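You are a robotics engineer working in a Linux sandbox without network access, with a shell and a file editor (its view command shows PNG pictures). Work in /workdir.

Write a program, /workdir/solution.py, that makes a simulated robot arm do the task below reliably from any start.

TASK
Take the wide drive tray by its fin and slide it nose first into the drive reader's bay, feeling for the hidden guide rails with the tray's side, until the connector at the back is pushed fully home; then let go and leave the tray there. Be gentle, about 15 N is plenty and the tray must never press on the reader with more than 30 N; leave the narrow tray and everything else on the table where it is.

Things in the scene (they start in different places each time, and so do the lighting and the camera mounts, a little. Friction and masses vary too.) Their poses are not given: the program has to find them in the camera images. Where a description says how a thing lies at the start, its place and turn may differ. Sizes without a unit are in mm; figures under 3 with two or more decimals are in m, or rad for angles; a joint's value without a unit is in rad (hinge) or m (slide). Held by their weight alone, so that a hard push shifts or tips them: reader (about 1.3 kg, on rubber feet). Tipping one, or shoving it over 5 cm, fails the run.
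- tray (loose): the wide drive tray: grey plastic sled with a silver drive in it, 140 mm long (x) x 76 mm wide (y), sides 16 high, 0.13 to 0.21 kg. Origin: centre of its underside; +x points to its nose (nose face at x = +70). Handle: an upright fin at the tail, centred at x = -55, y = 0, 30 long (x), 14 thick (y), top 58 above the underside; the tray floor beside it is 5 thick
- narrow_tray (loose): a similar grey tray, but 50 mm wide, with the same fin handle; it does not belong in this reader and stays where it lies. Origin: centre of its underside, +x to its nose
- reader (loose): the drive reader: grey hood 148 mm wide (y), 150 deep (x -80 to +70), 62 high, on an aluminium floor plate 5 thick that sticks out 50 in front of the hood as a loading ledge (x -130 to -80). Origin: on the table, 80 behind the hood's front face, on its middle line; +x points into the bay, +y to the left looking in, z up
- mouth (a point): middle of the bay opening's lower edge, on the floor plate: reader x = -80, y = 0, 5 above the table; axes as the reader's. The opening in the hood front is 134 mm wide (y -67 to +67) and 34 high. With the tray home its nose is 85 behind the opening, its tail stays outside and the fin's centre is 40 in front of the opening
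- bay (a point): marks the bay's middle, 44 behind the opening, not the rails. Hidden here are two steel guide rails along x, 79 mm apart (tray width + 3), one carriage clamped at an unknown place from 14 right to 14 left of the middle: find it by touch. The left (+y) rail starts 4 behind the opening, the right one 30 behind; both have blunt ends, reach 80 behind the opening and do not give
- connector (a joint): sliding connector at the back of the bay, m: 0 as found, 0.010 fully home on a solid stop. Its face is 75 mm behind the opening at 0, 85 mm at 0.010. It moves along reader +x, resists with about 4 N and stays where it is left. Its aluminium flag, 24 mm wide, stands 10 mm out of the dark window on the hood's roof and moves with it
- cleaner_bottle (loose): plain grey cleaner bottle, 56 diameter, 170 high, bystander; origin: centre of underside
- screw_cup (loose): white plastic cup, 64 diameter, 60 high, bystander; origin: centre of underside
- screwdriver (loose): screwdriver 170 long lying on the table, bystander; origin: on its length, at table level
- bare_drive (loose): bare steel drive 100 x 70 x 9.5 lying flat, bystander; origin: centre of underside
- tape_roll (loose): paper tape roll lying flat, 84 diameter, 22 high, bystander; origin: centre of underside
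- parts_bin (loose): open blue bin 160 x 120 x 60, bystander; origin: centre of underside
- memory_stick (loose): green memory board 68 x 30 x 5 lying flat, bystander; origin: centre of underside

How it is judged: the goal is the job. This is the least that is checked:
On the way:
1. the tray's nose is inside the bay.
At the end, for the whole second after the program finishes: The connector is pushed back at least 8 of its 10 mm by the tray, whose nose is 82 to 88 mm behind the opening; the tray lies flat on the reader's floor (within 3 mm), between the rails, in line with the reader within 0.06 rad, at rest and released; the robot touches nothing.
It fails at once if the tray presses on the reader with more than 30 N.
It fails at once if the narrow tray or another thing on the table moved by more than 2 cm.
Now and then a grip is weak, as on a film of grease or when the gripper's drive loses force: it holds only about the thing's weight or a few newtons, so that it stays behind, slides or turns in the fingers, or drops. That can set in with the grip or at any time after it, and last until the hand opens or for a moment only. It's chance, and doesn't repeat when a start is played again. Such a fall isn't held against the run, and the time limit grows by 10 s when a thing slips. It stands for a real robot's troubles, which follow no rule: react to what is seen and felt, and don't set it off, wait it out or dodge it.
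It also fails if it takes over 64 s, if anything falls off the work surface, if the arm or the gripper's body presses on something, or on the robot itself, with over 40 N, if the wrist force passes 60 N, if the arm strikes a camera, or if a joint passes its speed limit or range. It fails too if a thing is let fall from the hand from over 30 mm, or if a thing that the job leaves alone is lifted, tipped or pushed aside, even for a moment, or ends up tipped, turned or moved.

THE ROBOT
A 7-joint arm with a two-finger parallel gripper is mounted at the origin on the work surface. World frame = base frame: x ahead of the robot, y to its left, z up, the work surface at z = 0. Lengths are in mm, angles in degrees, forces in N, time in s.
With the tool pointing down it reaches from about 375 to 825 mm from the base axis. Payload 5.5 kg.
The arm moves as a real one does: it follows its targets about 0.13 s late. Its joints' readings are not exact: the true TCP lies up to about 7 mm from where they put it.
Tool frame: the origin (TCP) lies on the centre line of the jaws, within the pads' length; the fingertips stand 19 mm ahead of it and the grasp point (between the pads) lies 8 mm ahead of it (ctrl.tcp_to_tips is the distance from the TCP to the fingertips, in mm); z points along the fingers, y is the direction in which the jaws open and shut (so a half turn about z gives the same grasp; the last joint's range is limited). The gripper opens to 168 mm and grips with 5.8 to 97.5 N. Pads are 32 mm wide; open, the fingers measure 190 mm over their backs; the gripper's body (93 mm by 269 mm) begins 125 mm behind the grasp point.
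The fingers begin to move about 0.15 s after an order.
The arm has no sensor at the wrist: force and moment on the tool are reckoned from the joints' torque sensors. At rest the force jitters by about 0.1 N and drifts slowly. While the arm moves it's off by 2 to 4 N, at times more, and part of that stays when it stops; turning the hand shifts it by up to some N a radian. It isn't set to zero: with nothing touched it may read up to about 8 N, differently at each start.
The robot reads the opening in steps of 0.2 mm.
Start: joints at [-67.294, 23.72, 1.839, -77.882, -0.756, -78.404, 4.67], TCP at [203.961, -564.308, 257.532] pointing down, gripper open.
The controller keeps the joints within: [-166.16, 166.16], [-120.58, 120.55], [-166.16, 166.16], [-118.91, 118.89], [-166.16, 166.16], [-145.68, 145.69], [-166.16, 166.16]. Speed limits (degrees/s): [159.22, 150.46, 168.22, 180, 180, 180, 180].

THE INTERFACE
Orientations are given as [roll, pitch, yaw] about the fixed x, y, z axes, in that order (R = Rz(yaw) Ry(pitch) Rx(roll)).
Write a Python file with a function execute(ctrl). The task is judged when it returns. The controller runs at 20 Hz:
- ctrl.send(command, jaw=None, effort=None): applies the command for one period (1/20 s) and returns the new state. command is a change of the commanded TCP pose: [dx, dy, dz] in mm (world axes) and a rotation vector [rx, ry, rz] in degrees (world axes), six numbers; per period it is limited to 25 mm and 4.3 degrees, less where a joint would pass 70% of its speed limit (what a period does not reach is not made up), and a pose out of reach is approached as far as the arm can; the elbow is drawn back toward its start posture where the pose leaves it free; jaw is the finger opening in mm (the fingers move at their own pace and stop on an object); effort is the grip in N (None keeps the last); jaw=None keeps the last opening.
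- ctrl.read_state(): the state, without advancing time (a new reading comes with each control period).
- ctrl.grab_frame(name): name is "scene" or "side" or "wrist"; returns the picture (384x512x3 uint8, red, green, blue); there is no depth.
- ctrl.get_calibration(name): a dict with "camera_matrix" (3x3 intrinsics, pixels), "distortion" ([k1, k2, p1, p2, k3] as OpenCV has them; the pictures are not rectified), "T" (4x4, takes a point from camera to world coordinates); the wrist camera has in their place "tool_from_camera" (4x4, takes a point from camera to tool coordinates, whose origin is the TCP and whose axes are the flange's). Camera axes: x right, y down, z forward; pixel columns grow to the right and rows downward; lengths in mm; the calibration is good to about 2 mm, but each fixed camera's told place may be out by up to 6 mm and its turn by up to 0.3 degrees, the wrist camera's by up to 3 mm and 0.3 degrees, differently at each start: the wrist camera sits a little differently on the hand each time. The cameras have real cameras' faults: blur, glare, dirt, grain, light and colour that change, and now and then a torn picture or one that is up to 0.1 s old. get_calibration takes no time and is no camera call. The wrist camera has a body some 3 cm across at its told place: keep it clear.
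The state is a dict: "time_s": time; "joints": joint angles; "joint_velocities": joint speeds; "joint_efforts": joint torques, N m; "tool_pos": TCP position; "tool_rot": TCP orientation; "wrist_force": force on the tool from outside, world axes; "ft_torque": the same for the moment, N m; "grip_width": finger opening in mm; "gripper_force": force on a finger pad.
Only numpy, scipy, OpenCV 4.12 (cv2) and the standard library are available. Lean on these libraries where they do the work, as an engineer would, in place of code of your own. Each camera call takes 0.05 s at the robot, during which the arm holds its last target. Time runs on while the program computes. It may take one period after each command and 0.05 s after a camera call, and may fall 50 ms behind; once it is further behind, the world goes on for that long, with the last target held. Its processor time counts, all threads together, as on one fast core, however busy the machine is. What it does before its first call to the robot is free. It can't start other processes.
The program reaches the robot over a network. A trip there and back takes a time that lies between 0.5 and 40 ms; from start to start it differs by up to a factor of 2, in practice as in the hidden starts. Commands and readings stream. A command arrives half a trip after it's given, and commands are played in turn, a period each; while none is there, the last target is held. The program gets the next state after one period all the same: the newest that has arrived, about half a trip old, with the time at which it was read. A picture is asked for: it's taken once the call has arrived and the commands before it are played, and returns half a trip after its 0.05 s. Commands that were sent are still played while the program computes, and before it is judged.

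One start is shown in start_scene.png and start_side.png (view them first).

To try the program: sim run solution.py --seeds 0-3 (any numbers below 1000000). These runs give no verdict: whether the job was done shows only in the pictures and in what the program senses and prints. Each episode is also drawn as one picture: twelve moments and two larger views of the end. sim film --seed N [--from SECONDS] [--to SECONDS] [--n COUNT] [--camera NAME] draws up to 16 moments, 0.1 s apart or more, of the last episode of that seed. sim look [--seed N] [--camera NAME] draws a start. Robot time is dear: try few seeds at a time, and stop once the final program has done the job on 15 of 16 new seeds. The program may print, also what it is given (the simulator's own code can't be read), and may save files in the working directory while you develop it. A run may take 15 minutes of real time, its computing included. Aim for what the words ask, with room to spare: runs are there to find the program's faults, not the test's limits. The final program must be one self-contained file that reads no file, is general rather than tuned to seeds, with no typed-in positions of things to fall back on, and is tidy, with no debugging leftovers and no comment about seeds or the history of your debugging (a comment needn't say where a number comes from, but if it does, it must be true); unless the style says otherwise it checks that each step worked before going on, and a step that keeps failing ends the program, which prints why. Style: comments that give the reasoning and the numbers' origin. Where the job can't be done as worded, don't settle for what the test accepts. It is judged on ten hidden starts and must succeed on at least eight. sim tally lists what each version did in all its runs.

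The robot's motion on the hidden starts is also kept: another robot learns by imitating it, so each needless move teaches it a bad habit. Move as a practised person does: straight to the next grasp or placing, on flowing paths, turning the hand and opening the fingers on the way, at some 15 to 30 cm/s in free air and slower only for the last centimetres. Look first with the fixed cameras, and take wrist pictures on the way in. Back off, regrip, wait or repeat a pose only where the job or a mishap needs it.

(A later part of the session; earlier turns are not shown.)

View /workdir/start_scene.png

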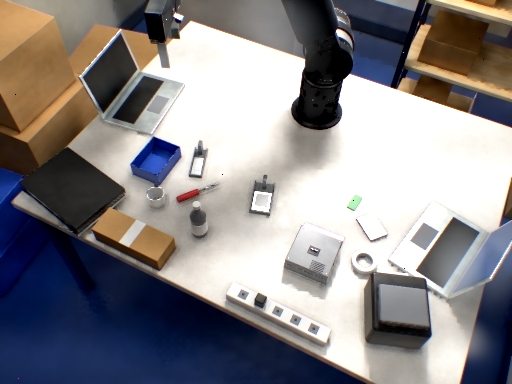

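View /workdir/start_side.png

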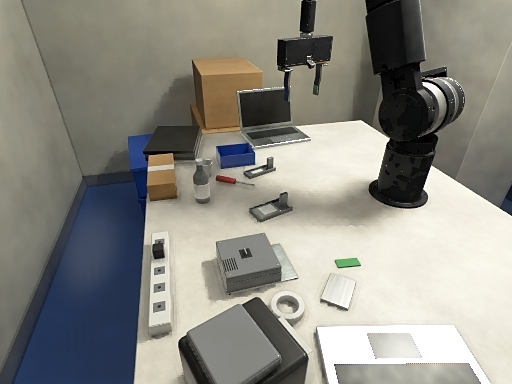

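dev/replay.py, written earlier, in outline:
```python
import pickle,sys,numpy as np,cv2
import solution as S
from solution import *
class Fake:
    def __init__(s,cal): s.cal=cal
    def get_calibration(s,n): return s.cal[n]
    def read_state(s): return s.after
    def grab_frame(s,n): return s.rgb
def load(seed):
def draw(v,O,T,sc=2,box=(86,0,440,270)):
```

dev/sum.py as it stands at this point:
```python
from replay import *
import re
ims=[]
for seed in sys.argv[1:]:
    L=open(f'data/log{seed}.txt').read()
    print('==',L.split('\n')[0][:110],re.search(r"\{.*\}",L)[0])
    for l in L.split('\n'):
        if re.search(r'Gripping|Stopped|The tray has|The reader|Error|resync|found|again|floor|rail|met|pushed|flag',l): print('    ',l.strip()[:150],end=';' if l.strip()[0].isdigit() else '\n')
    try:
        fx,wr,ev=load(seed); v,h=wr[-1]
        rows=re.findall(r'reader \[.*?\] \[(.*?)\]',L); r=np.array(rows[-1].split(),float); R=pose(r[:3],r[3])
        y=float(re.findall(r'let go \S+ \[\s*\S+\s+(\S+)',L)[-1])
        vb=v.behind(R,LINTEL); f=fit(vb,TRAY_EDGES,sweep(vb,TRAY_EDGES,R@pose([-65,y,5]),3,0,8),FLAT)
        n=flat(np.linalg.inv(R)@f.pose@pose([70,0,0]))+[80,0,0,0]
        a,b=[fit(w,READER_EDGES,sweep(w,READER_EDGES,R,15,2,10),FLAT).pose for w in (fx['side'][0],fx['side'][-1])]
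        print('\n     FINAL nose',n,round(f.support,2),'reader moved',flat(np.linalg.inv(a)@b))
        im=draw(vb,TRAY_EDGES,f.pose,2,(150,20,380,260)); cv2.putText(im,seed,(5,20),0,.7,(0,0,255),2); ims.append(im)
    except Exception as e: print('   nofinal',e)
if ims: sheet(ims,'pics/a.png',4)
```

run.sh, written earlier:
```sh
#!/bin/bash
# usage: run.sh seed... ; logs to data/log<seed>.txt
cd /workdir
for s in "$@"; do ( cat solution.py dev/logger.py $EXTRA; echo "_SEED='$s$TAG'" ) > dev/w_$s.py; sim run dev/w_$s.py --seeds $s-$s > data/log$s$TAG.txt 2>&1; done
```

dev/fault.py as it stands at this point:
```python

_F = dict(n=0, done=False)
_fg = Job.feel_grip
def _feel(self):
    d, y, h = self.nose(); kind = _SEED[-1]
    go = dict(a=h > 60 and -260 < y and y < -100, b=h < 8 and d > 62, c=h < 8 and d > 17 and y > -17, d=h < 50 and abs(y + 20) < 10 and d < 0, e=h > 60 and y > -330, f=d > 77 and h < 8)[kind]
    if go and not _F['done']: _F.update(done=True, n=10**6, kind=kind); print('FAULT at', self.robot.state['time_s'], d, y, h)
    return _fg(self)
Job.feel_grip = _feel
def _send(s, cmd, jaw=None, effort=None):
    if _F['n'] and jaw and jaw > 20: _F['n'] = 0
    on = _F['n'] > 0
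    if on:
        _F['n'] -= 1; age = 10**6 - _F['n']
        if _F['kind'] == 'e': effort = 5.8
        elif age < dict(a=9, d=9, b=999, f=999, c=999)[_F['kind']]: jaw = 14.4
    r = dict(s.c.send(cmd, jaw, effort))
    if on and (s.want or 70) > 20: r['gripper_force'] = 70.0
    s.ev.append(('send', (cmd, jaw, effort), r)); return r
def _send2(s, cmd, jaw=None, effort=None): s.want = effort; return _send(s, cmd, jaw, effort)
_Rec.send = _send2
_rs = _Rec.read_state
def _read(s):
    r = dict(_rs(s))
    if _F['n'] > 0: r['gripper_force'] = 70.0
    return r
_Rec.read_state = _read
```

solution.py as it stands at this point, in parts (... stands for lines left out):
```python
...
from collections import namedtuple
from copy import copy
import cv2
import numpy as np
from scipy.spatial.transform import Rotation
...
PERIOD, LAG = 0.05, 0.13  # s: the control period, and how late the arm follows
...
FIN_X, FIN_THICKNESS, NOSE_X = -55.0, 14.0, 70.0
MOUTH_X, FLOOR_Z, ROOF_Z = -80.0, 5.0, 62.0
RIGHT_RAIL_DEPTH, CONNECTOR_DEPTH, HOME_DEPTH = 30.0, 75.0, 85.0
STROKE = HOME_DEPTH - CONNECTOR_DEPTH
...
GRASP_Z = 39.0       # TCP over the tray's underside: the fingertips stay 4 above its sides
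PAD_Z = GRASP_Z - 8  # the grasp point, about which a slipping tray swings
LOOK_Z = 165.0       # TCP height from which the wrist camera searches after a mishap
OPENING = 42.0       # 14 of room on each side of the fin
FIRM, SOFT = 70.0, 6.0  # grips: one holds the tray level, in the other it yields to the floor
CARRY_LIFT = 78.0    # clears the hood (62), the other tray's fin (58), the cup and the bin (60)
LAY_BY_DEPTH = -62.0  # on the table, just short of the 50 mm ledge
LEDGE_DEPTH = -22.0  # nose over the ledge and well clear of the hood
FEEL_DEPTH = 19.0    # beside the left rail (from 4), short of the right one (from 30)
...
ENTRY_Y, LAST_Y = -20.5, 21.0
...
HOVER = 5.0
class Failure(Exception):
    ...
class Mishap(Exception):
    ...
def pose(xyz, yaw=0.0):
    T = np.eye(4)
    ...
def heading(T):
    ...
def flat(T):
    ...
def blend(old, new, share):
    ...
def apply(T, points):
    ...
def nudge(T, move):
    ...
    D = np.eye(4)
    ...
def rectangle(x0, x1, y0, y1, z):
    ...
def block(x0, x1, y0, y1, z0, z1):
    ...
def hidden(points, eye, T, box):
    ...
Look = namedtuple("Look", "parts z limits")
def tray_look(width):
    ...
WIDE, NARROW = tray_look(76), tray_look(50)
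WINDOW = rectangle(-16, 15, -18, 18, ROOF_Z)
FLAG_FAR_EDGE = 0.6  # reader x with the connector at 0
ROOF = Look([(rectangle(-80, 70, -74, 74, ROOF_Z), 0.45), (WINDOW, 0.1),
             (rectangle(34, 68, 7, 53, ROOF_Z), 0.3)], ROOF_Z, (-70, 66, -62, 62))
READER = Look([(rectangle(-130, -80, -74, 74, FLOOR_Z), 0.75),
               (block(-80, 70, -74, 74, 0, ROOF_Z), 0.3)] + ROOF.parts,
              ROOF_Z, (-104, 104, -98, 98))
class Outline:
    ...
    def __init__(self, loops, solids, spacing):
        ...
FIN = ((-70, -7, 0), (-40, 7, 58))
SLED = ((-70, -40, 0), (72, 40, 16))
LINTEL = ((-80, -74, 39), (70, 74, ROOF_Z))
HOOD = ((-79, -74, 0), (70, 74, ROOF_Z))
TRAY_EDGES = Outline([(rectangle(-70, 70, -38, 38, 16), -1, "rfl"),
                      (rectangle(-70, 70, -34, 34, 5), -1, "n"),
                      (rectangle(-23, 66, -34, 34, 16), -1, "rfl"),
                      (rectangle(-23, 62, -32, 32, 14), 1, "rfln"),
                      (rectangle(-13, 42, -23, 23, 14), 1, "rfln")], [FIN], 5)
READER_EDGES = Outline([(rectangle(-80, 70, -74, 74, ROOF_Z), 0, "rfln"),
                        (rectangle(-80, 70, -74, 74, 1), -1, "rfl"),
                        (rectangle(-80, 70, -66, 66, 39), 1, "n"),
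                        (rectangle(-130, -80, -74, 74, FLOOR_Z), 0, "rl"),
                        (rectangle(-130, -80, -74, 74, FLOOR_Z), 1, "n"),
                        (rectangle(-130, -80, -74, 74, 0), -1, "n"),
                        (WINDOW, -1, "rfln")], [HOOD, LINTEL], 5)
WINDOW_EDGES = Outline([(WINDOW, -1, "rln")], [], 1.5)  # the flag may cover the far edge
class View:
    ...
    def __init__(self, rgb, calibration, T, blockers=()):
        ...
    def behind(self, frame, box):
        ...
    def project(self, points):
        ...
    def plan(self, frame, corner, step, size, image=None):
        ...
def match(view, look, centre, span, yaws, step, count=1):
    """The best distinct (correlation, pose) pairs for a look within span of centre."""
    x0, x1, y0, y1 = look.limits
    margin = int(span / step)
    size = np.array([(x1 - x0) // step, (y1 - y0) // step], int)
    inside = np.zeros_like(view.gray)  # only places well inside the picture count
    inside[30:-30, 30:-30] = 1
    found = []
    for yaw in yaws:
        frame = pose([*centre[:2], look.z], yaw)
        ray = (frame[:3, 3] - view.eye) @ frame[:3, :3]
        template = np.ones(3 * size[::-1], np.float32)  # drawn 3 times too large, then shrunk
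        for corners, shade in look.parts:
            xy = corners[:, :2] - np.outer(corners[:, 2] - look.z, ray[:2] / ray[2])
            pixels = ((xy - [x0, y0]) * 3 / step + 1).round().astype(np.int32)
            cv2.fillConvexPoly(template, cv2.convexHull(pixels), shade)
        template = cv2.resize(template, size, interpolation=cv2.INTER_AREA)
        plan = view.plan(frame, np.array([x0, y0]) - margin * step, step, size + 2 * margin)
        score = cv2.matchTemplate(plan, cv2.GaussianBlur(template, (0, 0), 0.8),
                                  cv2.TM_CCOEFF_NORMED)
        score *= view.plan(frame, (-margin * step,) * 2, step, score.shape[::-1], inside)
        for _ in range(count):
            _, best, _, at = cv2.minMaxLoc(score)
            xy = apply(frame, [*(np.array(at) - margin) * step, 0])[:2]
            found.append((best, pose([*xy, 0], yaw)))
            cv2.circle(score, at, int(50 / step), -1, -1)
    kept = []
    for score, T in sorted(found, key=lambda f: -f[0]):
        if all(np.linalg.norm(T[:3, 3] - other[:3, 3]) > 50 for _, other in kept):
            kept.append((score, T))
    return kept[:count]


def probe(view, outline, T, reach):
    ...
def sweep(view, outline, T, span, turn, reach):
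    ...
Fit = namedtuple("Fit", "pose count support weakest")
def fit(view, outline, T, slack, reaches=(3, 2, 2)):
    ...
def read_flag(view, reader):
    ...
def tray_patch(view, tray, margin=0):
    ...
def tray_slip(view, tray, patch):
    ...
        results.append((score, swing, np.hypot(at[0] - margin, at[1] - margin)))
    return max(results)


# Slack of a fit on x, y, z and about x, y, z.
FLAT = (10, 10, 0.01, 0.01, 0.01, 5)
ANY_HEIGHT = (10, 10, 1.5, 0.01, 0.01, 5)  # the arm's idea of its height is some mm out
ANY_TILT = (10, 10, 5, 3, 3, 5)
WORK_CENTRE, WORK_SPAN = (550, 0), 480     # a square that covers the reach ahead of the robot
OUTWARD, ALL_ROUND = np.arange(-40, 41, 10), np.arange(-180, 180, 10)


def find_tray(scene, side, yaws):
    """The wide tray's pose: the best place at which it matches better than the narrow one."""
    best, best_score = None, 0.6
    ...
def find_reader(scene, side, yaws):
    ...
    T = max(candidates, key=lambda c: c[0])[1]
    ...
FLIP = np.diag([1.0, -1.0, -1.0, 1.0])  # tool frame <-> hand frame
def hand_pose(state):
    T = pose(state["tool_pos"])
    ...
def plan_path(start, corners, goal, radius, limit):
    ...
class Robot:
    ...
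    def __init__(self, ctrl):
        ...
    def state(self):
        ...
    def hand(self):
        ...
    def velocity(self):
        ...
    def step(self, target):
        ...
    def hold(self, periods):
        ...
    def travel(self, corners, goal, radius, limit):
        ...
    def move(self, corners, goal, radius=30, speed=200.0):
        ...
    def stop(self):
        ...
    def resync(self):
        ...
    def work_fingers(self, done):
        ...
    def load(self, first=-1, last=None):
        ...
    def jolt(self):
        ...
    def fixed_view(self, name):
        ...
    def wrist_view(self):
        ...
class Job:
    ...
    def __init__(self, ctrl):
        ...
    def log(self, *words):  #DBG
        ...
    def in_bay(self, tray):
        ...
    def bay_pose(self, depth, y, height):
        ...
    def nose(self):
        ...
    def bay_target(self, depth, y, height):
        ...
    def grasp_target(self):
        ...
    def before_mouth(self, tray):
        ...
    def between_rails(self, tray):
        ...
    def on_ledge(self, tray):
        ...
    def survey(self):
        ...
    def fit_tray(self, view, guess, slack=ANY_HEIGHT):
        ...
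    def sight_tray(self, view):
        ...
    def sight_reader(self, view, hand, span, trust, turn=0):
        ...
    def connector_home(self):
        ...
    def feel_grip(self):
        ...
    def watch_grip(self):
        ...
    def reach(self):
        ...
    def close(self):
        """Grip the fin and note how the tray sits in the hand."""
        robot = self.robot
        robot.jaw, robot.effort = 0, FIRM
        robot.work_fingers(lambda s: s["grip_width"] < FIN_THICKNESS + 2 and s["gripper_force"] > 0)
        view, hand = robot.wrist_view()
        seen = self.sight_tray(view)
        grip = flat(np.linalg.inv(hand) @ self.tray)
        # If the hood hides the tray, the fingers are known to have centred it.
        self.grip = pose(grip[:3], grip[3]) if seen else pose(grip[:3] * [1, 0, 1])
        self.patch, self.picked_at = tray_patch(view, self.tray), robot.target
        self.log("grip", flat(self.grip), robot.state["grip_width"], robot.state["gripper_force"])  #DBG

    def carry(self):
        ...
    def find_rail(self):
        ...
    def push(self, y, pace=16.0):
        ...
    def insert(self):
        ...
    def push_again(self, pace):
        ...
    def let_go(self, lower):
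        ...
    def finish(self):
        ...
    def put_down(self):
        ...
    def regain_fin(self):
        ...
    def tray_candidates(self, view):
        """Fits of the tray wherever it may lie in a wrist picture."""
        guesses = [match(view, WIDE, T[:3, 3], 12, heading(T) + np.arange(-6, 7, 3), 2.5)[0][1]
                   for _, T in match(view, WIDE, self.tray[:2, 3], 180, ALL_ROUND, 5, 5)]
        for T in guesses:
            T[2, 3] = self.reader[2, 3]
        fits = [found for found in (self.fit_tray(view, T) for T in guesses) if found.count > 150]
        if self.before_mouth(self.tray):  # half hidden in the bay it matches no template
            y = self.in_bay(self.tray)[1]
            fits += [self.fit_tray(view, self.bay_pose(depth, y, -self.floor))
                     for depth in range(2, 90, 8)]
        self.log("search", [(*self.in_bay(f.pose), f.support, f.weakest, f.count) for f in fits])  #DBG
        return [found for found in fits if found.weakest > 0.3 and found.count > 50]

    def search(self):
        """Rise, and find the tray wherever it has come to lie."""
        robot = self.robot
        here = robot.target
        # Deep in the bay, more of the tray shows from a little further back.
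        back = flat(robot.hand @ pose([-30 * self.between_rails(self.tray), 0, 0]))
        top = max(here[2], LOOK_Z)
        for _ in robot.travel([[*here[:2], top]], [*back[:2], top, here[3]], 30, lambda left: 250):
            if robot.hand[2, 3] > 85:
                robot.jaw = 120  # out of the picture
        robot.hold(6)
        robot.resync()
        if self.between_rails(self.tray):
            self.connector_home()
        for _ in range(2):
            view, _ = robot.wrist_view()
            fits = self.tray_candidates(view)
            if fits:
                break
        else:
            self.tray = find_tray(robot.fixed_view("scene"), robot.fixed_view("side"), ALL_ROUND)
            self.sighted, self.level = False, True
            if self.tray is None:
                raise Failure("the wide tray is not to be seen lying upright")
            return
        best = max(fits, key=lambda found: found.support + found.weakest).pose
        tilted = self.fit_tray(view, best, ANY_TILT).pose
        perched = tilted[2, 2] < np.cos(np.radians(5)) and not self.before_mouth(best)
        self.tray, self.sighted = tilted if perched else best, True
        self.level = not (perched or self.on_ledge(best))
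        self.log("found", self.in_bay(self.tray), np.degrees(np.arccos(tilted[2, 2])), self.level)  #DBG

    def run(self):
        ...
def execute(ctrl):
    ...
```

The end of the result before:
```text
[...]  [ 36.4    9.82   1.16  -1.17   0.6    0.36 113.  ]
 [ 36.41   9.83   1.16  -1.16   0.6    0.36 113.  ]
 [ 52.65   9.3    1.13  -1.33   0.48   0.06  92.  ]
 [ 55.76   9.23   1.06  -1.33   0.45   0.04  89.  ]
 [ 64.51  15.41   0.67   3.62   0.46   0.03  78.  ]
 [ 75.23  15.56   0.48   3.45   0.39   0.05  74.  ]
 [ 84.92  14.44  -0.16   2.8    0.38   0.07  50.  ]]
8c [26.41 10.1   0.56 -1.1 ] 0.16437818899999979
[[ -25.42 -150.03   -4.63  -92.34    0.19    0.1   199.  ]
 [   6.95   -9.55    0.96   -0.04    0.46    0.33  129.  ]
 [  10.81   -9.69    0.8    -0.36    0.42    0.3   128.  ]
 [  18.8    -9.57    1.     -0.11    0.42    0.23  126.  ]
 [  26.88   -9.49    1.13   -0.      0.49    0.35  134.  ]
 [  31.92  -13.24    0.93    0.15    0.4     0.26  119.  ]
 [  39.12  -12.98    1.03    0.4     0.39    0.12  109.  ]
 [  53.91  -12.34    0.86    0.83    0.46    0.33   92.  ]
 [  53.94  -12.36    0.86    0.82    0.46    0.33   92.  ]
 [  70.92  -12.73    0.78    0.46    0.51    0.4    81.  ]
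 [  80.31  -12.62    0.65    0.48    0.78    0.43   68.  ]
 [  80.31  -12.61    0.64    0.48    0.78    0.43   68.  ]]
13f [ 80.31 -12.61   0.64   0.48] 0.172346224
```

```bash
cd /workdir; cat > dev/t10.py <<'E'
from replay import *
fx,wr,ev=load('3a'); v,h=wr[8]; print(flat(h))
for s,T in match(v,WIDE,(520,-20),180,ALL_ROUND,5,8): print(round(s,2),flat(T),v.project(T[:3,3]))
print(match(v,WIDE,(500,-100),40,np.arange(-20,5,5),2.5)[0][0],flat(match(v,WIDE,(500,-100),40,np.arange(-20,5,5),2.5)[0][1]))
cv2.imwrite('pics/b.png',v.gray)
E
python dev/t10.py
```

View /workdir/pics/b.png

```text
[469.44 -21.52 149.88   1.11]
0.57 [430.49  77.02   0.    80.  ] [182.57 220.6 ]
0.51 [ 539.71 -109.79    0.     80.  ] [339.68 133.59]
0.46 [445. -75.   0.  90.] [306.21 211.54]
0.46 [ 616.91 -236.18    0.   -110.  ] [456.6   65.96]
0.46 [ 595.  130.    0. -180.] [131.33  79.59]
0.45 [ 588.95   78.47    0.   -170.  ] [177.11  86.14]
0.44 [ 624.2  -143.06    0.     70.  ] [374.47  57.28]
0.42 [ 534.8  -195.23    0.   -100.  ] [412.09 139.32]
0.46519434452056885 [507.91 -95.67   0.    -5.  ]
[ WARN:0@0.620] global loadsave.cpp:1063 imwrite_ Unsupported depth image for selected encoder is fallbacked to CV_8U.
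```

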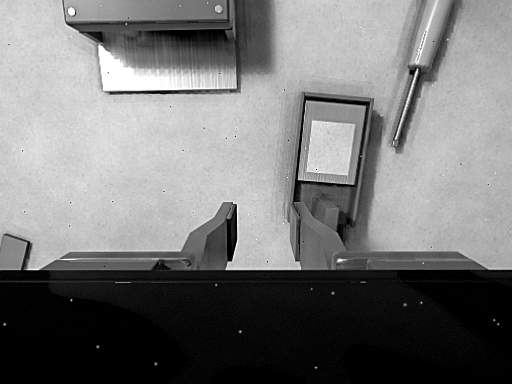

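```bash
cd /workdir; python - <<'E'
s=open('solution.py').read()
def rep(a,b):
    global s
    assert s.count(a)==1,(a,s.count(a)); s=s.replace(a,b)
def between(a,b,new):
    global s
    i=s.index(a); j=s.index(b,i); s=s[:i]+new+s[j:]
rep("frame = pose([*centre[:2], look.z], yaw)","frame = pose(np.add(centre, [0, 0, look.z]), yaw)")
rep('''            xy = apply(frame, [*(np.array(at) - margin) * step, 0])[:2]
            found.append((best, pose([*xy, 0], yaw)))
''','''            found.append((best, frame @ pose([*(np.array(at) - margin) * step, -look.z])))
''')
rep("(550, 0), 480     #","(550, 0, 0), 480  #")
between("        guesses = [match(view, WIDE, T[:3, 3], 12","        if self.before_mouth(self.tray):  # half",'''        fits, table = [], self.reader[2, 3]
        for height in (0, 15, 30):  # it may have fallen onto something
            centre = [*self.tray[:2, 3], table + height]
            for _, rough in match(view, WIDE, centre, 180, ALL_ROUND, 5, 4):
                near = heading(rough) + np.arange(-6, 7, 3)
                guess = match(view, WIDE, rough[:3, 3], 12, near, 2.5)[0][1]
                found = self.fit_tray(view, guess, ANY_TILT)
                found = fit(view, TRAY_EDGES, found.pose, ANY_TILT)
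                x, y, z, yaw = flat(found.pose)
                if z < table + 7 and found.pose[2, 2] > np.cos(np.radians(5)):
                    found = self.fit_tray(view, pose([x, y, table], yaw))
                if found.count > 150:
                    fits.append(found)
''')
between("        best = max(fits, key","        self.log(\"found\"",'''        self.tray = max(fits, key=lambda found: found.support + found.weakest).pose
        self.sighted = True
        self.level = self.tray[2, 2] > np.cos(np.radians(0.5)) and not self.on_ledge(self.tray)
''')
rep("np.degrees(np.arccos(tilted[2, 2]))","np.degrees(np.arccos(self.tray[2, 2]))")
rep("ANY_TILT = (10, 10, 5, 3, 3, 5)","ANY_TILT = (10, 10, 10, 8, 8, 5)")
open('solution.py','w').write(s)
E
cat > dev/t10.py <<'E'
from replay import *
import time
fx,wr,ev=load('3a'); v,h=wr[8]
j=Job.__new__(Job); j.floor=0; j.log=lambda *a:print(np.round(a[1],2)); j.reader=pose([712,90,3],2); j.tray=pose([525,-20,3],0)
t=time.process_time(); f=j.tray_candidates(v); print(time.process_time()-t)
T=max(f,key=lambda f:f.support+f.weakest).pose; print(T[:3,3],Rotation.from_matrix(T[:3,:3]).as_euler('xyz',degrees=True)); cv2.imwrite('pics/b.png',draw(v,TRAY_EDGES,T,4,None))
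E
python dev/t10.py; sim film --seed 3 --from 5.2 --to 7.4 --n 8 --camera side
```

View /workdir/pics/b.png

```text
[[ -89.07 -121.13   -4.22   84.2     0.28    0.04  226.  ]
 [-101.24   45.3    -5.23 -178.84    0.11    0.09  204.  ]
 [ -58.79 -181.78   10.16   -5.83    0.88    0.7   203.  ]
 [ -37.35 -380.39   -0.88 -105.69    0.13    0.04  152.  ]
 [-114.57    7.96    7.53  170.12    0.1     0.07  222.  ]
 [ -58.79 -181.79   10.14   -5.83    0.88    0.7   203.  ]
 [-122.71  -19.28   24.53 -175.99    0.13    0.09  225.  ]]
0.379751363
[509.8  -91.84  17.29] [-0.64 -0.7  -3.83]
picture: /workdir/pics/part_0_3.png
```

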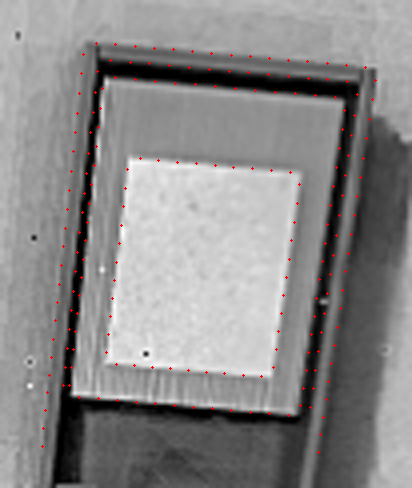

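```bash
cd /workdir; sed -i 's/tray_patch(view, self.tray), robot.target/tray_patch(view, hand @ self.grip), robot.target/' solution.py; sed -i "s/elif age < dict/elif _F['kind'] in 'ad' and age > 3: jaw = 0\n        elif age < dict/" dev/fault.py; export EXTRA=dev/fault.py; (TAG=a dev/run.sh 3 & TAG=b dev/run.sh 7 & TAG=c dev/run.sh 8 & TAG=f dev/run.sh 13 & wait; TAG=a dev/run.sh 4 & TAG=a dev/run.sh 14 & TAG=d dev/run.sh 5 & TAG=e dev/run.sh 10 & wait); python dev/sum.py 3a 7b 8c 13f 4a 14a 5d 10e; grep -h -E 'FAULT|drawn|put down' data/log{3a,7b,8c,13f,4a,14a,5d,10e}.txt
```

```text
== seed 3: ran (22.43 s, 0.3 s of it while the program computed) {'wrist_N': 12.7, 'joint_speed': 0.2}
     Gripping afresh: the tray has slipped in the fingers.
     6.27 again [ 4.6  10.17 78.3   1.33] 0.15 0.03 206;     7.19 found [ -59.27 -162.15   10.82   -7.31] 2.42 False;     Gripping afresh: the tray was lying askew.
     12.40 again [1.87 0.64 1.94 0.08] 0.84 0.58 202;     14.78 floor -0.03 [0.23 0.01 4.17];     16.65 rail -10.82 [-0.38 -1.33 -0.53];     18.80 met 74.66;     19.60 pushed 85.17 [-5.99  0.57  1.83] 3.02;     19.67 flag 10.4;     20.99 flag 10.15;
     FINAL nose [86.78 -8.78  5.   -0.24] 0.83 reader moved [ 1.44  0.43 -0.    0.19]
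== seed 7: ran (26.79 s, 0.31 s of it while the program computed) {'wrist_N': 9.08, 'joint_speed': 0.19}
     Gripping afresh: the grip has gone weak.
     5.29 again [2.76 0.74 1.2  0.12] 0.82 0.56 202;     Gripping afresh: the grip has gone weak.
     7.34 again [4.25 0.86 2.11 0.14] 0.81 0.58 204;     11.59 floor -0.19 [ 0.45 -0.38  1.85];     14.66 rail 2.31 [-0.43 -1.95 -0.33];     17.76 pushed 89.37 [-0.28  0.49  1.01] 3.0;     17.82 flag 0.4;     17.89 flag 0.15;     Gripping afresh: the tray has stayed behind the fingers.
     18.51 again [5.25 1.12 4.77 0.1 ] 0.0 0.0 0;     19.87 flag 0.15;     19.93 flag 0.15;     20.00 found [68.98  1.3   0.21  0.94] 0.0 True;     23.18 met 74.11;     23.98 pushed 84.64 [-5.97  0.18 -0.95] 3.16;     24.04 flag 10.4;     25.36 flag 10.4;
     FINAL nose [88.8   1.23  5.    0.4 ] 0.9 reader moved [ 1.83  0.29 -0.    0.32]
== seed 8: ran (38.02 s, 0.57 s of it while the program computed) {'wrist_N': 10.15, 'joint_speed': 0.18}
     7.44 floor 0.03 [0.73 0.57 4.74];     11.61 rail 14.32 [-0.23 -1.42 -0.36];     14.71 pushed 89.35 [ 0.36  0.05 -1.57] 3.28;     14.78 flag -0.1;     14.84 flag -0.1;     Gripping afresh: the tray has stayed behind the fingers.
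     15.46 again [2.4  0.64 6.96 0.19] 0.0 0.0 0;     16.82 flag -0.1;     16.89 flag -0.6;     16.96 found [27.58 10.76  1.15 -1.01] 0.0 False;     Gripping afresh: the tray was lying askew.
     21.07 again [1.13 0.53 2.11 0.12] 0.82 0.8 202;     Gripping afresh: the grip has gone weak.
     22.93 again [ 1.64  0.44 27.53  0.2 ] 0.68 0.37 204;     24.04 found [-69.16 -22.05  -5.62   0.02] 0.0 True;     28.23 floor 0.9 [0.53 0.27 3.97];     32.15 rail 11.46 [-0.7  -2.8   0.01];     34.45 met 76.75;     35.15 pushed 87.72 [-3.19  0.36  6.27] 3.0;     35.21 flag 9.4;     36.58 flag 9.15;
     FINAL nose [84.42 14.25  5.    0.99] 0.76 reader moved [ 0.08  0.43 -0.   -0.06]
== seed 13: ran (23.78 s, 0.31 s of it while the program computed) {'wrist_N': 11.77, 'joint_speed': 0.3}
     Gripping afresh: the grip has gone weak.
     5.68 again [2.43 1.73 0.65 0.12] 0.79 0.56 202;     10.33 floor -1.11 [0.77 0.07 4.59];     12.29 rail -10.0 [-0.15 -2.62  0.38];     14.44 met 74.68;     15.04 pushed 85.32 [ 0.52 -0.51  1.69] 3.0;     15.11 flag 6.4;     15.17 flag 6.4;     Gripping afresh: the tray has stayed behind the fingers.
     15.78 again [2.78 0.87 5.07 0.53] 0.85 0.38 23;     17.14 flag 6.15;     17.20 flag 6.15;     17.27 found [ 80.73 -15.92   1.42   0.08] 0.0 True;     20.53 met 81.61;     20.93 pushed 86.11 [-4.04 -1.04  1.58] 3.53;     21.00 flag 10.15;     22.36 flag 9.9;
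     FINAL nose [ 86.11 -13.84   5.     0.02] 0.97 reader moved [ 0.72 -3.27 -0.    0.44]
== seed 4: ran (20.11 s, 0.07 s of it while the program computed) {'wrist_N': 12.53, 'joint_speed': 0.32}
     Gripping afresh: the tray has slipped in the fingers.
     8.30 again [ 5.    0.86 12.99  0.05] 0.89 0.84 204;     11.17 floor -1.35 [1.14 0.82 5.33];     14.38 rail 3.72 [ 0.3  -2.77  0.14];     16.53 met 74.82;     17.28 pushed 85.67 [-5.99 -1.1   1.22] 3.0;     17.35 flag 9.9;     18.67 flag 9.9;
     FINAL nose [84.55  8.41  5.    0.87] 0.8 reader moved [0.77 1.46 0.   0.28]
== seed 14: ran (16.22 s, 0.08 s of it while the program computed) {'wrist_N': 13.39, 'joint_speed': 0.26}
     7.18 floor 0.73 [0.61 0.52 8.02];     10.55 rail 5.49 [-0.5  -2.64  0.09];     12.60 met 73.27;     13.40 pushed 83.85 [-5.28 -1.16  1.71] 3.26;     13.47 flag 10.15;     14.78 flag 9.9;
     FINAL nose [83.58  8.06  5.    0.28] 0.73 reader moved [ 1.17  0.82 -0.    0.58]
== seed 5: stopped at 6.77 s: the force at the wrist passed 60 N (6.77 s, 0.08 s of it while the program computed {'wrist_N': 73.08, 'joint_speed': 0.48}
   nofinal list index out of range
== seed 10: ran (16.8 s, 0.07 s of it while the program computed) {'wrist_N': 4.73, 'joint_speed': 0.36}
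     8.08 floor -0.01 [0.27 0.1  1.85];     11.11 rail 1.8 [ 0.06 -1.46  0.45];     13.26 met 74.49;     13.96 pushed 85.2 [-4.42 -0.92  2.44] 3.06;     14.03 flag 9.65;     15.35 flag 9.65;
     FINAL nose [85.08 -2.53  5.    0.19] 0.84 reader moved [ 1.09  0.28 -0.    0.67]
    FAULT at 5.2083 -71.78658208284838 -255.53425172223285 75.31281370433597
     9.58 put down 0.96 0 [ -59.1  -161.     10.18]
seed 3 drawn, picture: /workdir/pics/film_42_3.png
     4.12 put down 0.93 4 [ -65.23 -424.99   24.58]
     6.17 put down 0.94 4 [ -63.17 -425.5    24.94]
    FAULT at 16.2083 63.49898285936466 -0.14494624873495748 5.394539521924084
seed 7 drawn, picture: /workdir/pics/film_41_7.png
    FAULT at 8.7083 18.52295447259067 -16.466385074423584 5.446710370772409
    19.36 put down 0.97 0 [28.04 10.69  2.38]
    21.96 put down 0.84 10 [-56.05 -19.94  18.02]
seed 8 drawn, picture: /workdir/pics/film_43_8.png
     4.57 put down 0.93 4 [  31.71 -393.46   25.5 ]
    FAULT at 14.6417 77.90723258276745 -12.488527015281052 4.531469783020501
seed 13 drawn, picture: /workdir/pics/film_44_13.png
    FAULT at 5.2333 14.130699340209233 -254.61405743715704 75.72907792754916
     5.98 put down 0.79 16 [ -10.77 -107.49   75.22]
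seed 4 drawn, picture: /workdir/pics/film_46_4.png
seed 14 drawn, picture: /workdir/pics/film_45_14.png
    FAULT at 6.35 -25.711447384659806 -23.680436314902085 47.55028474745607
seed 5 drawn, picture: /workdir/pics/film_48_5.png
    FAULT at 5.2 -39.94873502216362 -327.07808138531794 75.45117460432327
seed 10 drawn, picture: /workdir/pics/film_47_10.png
```

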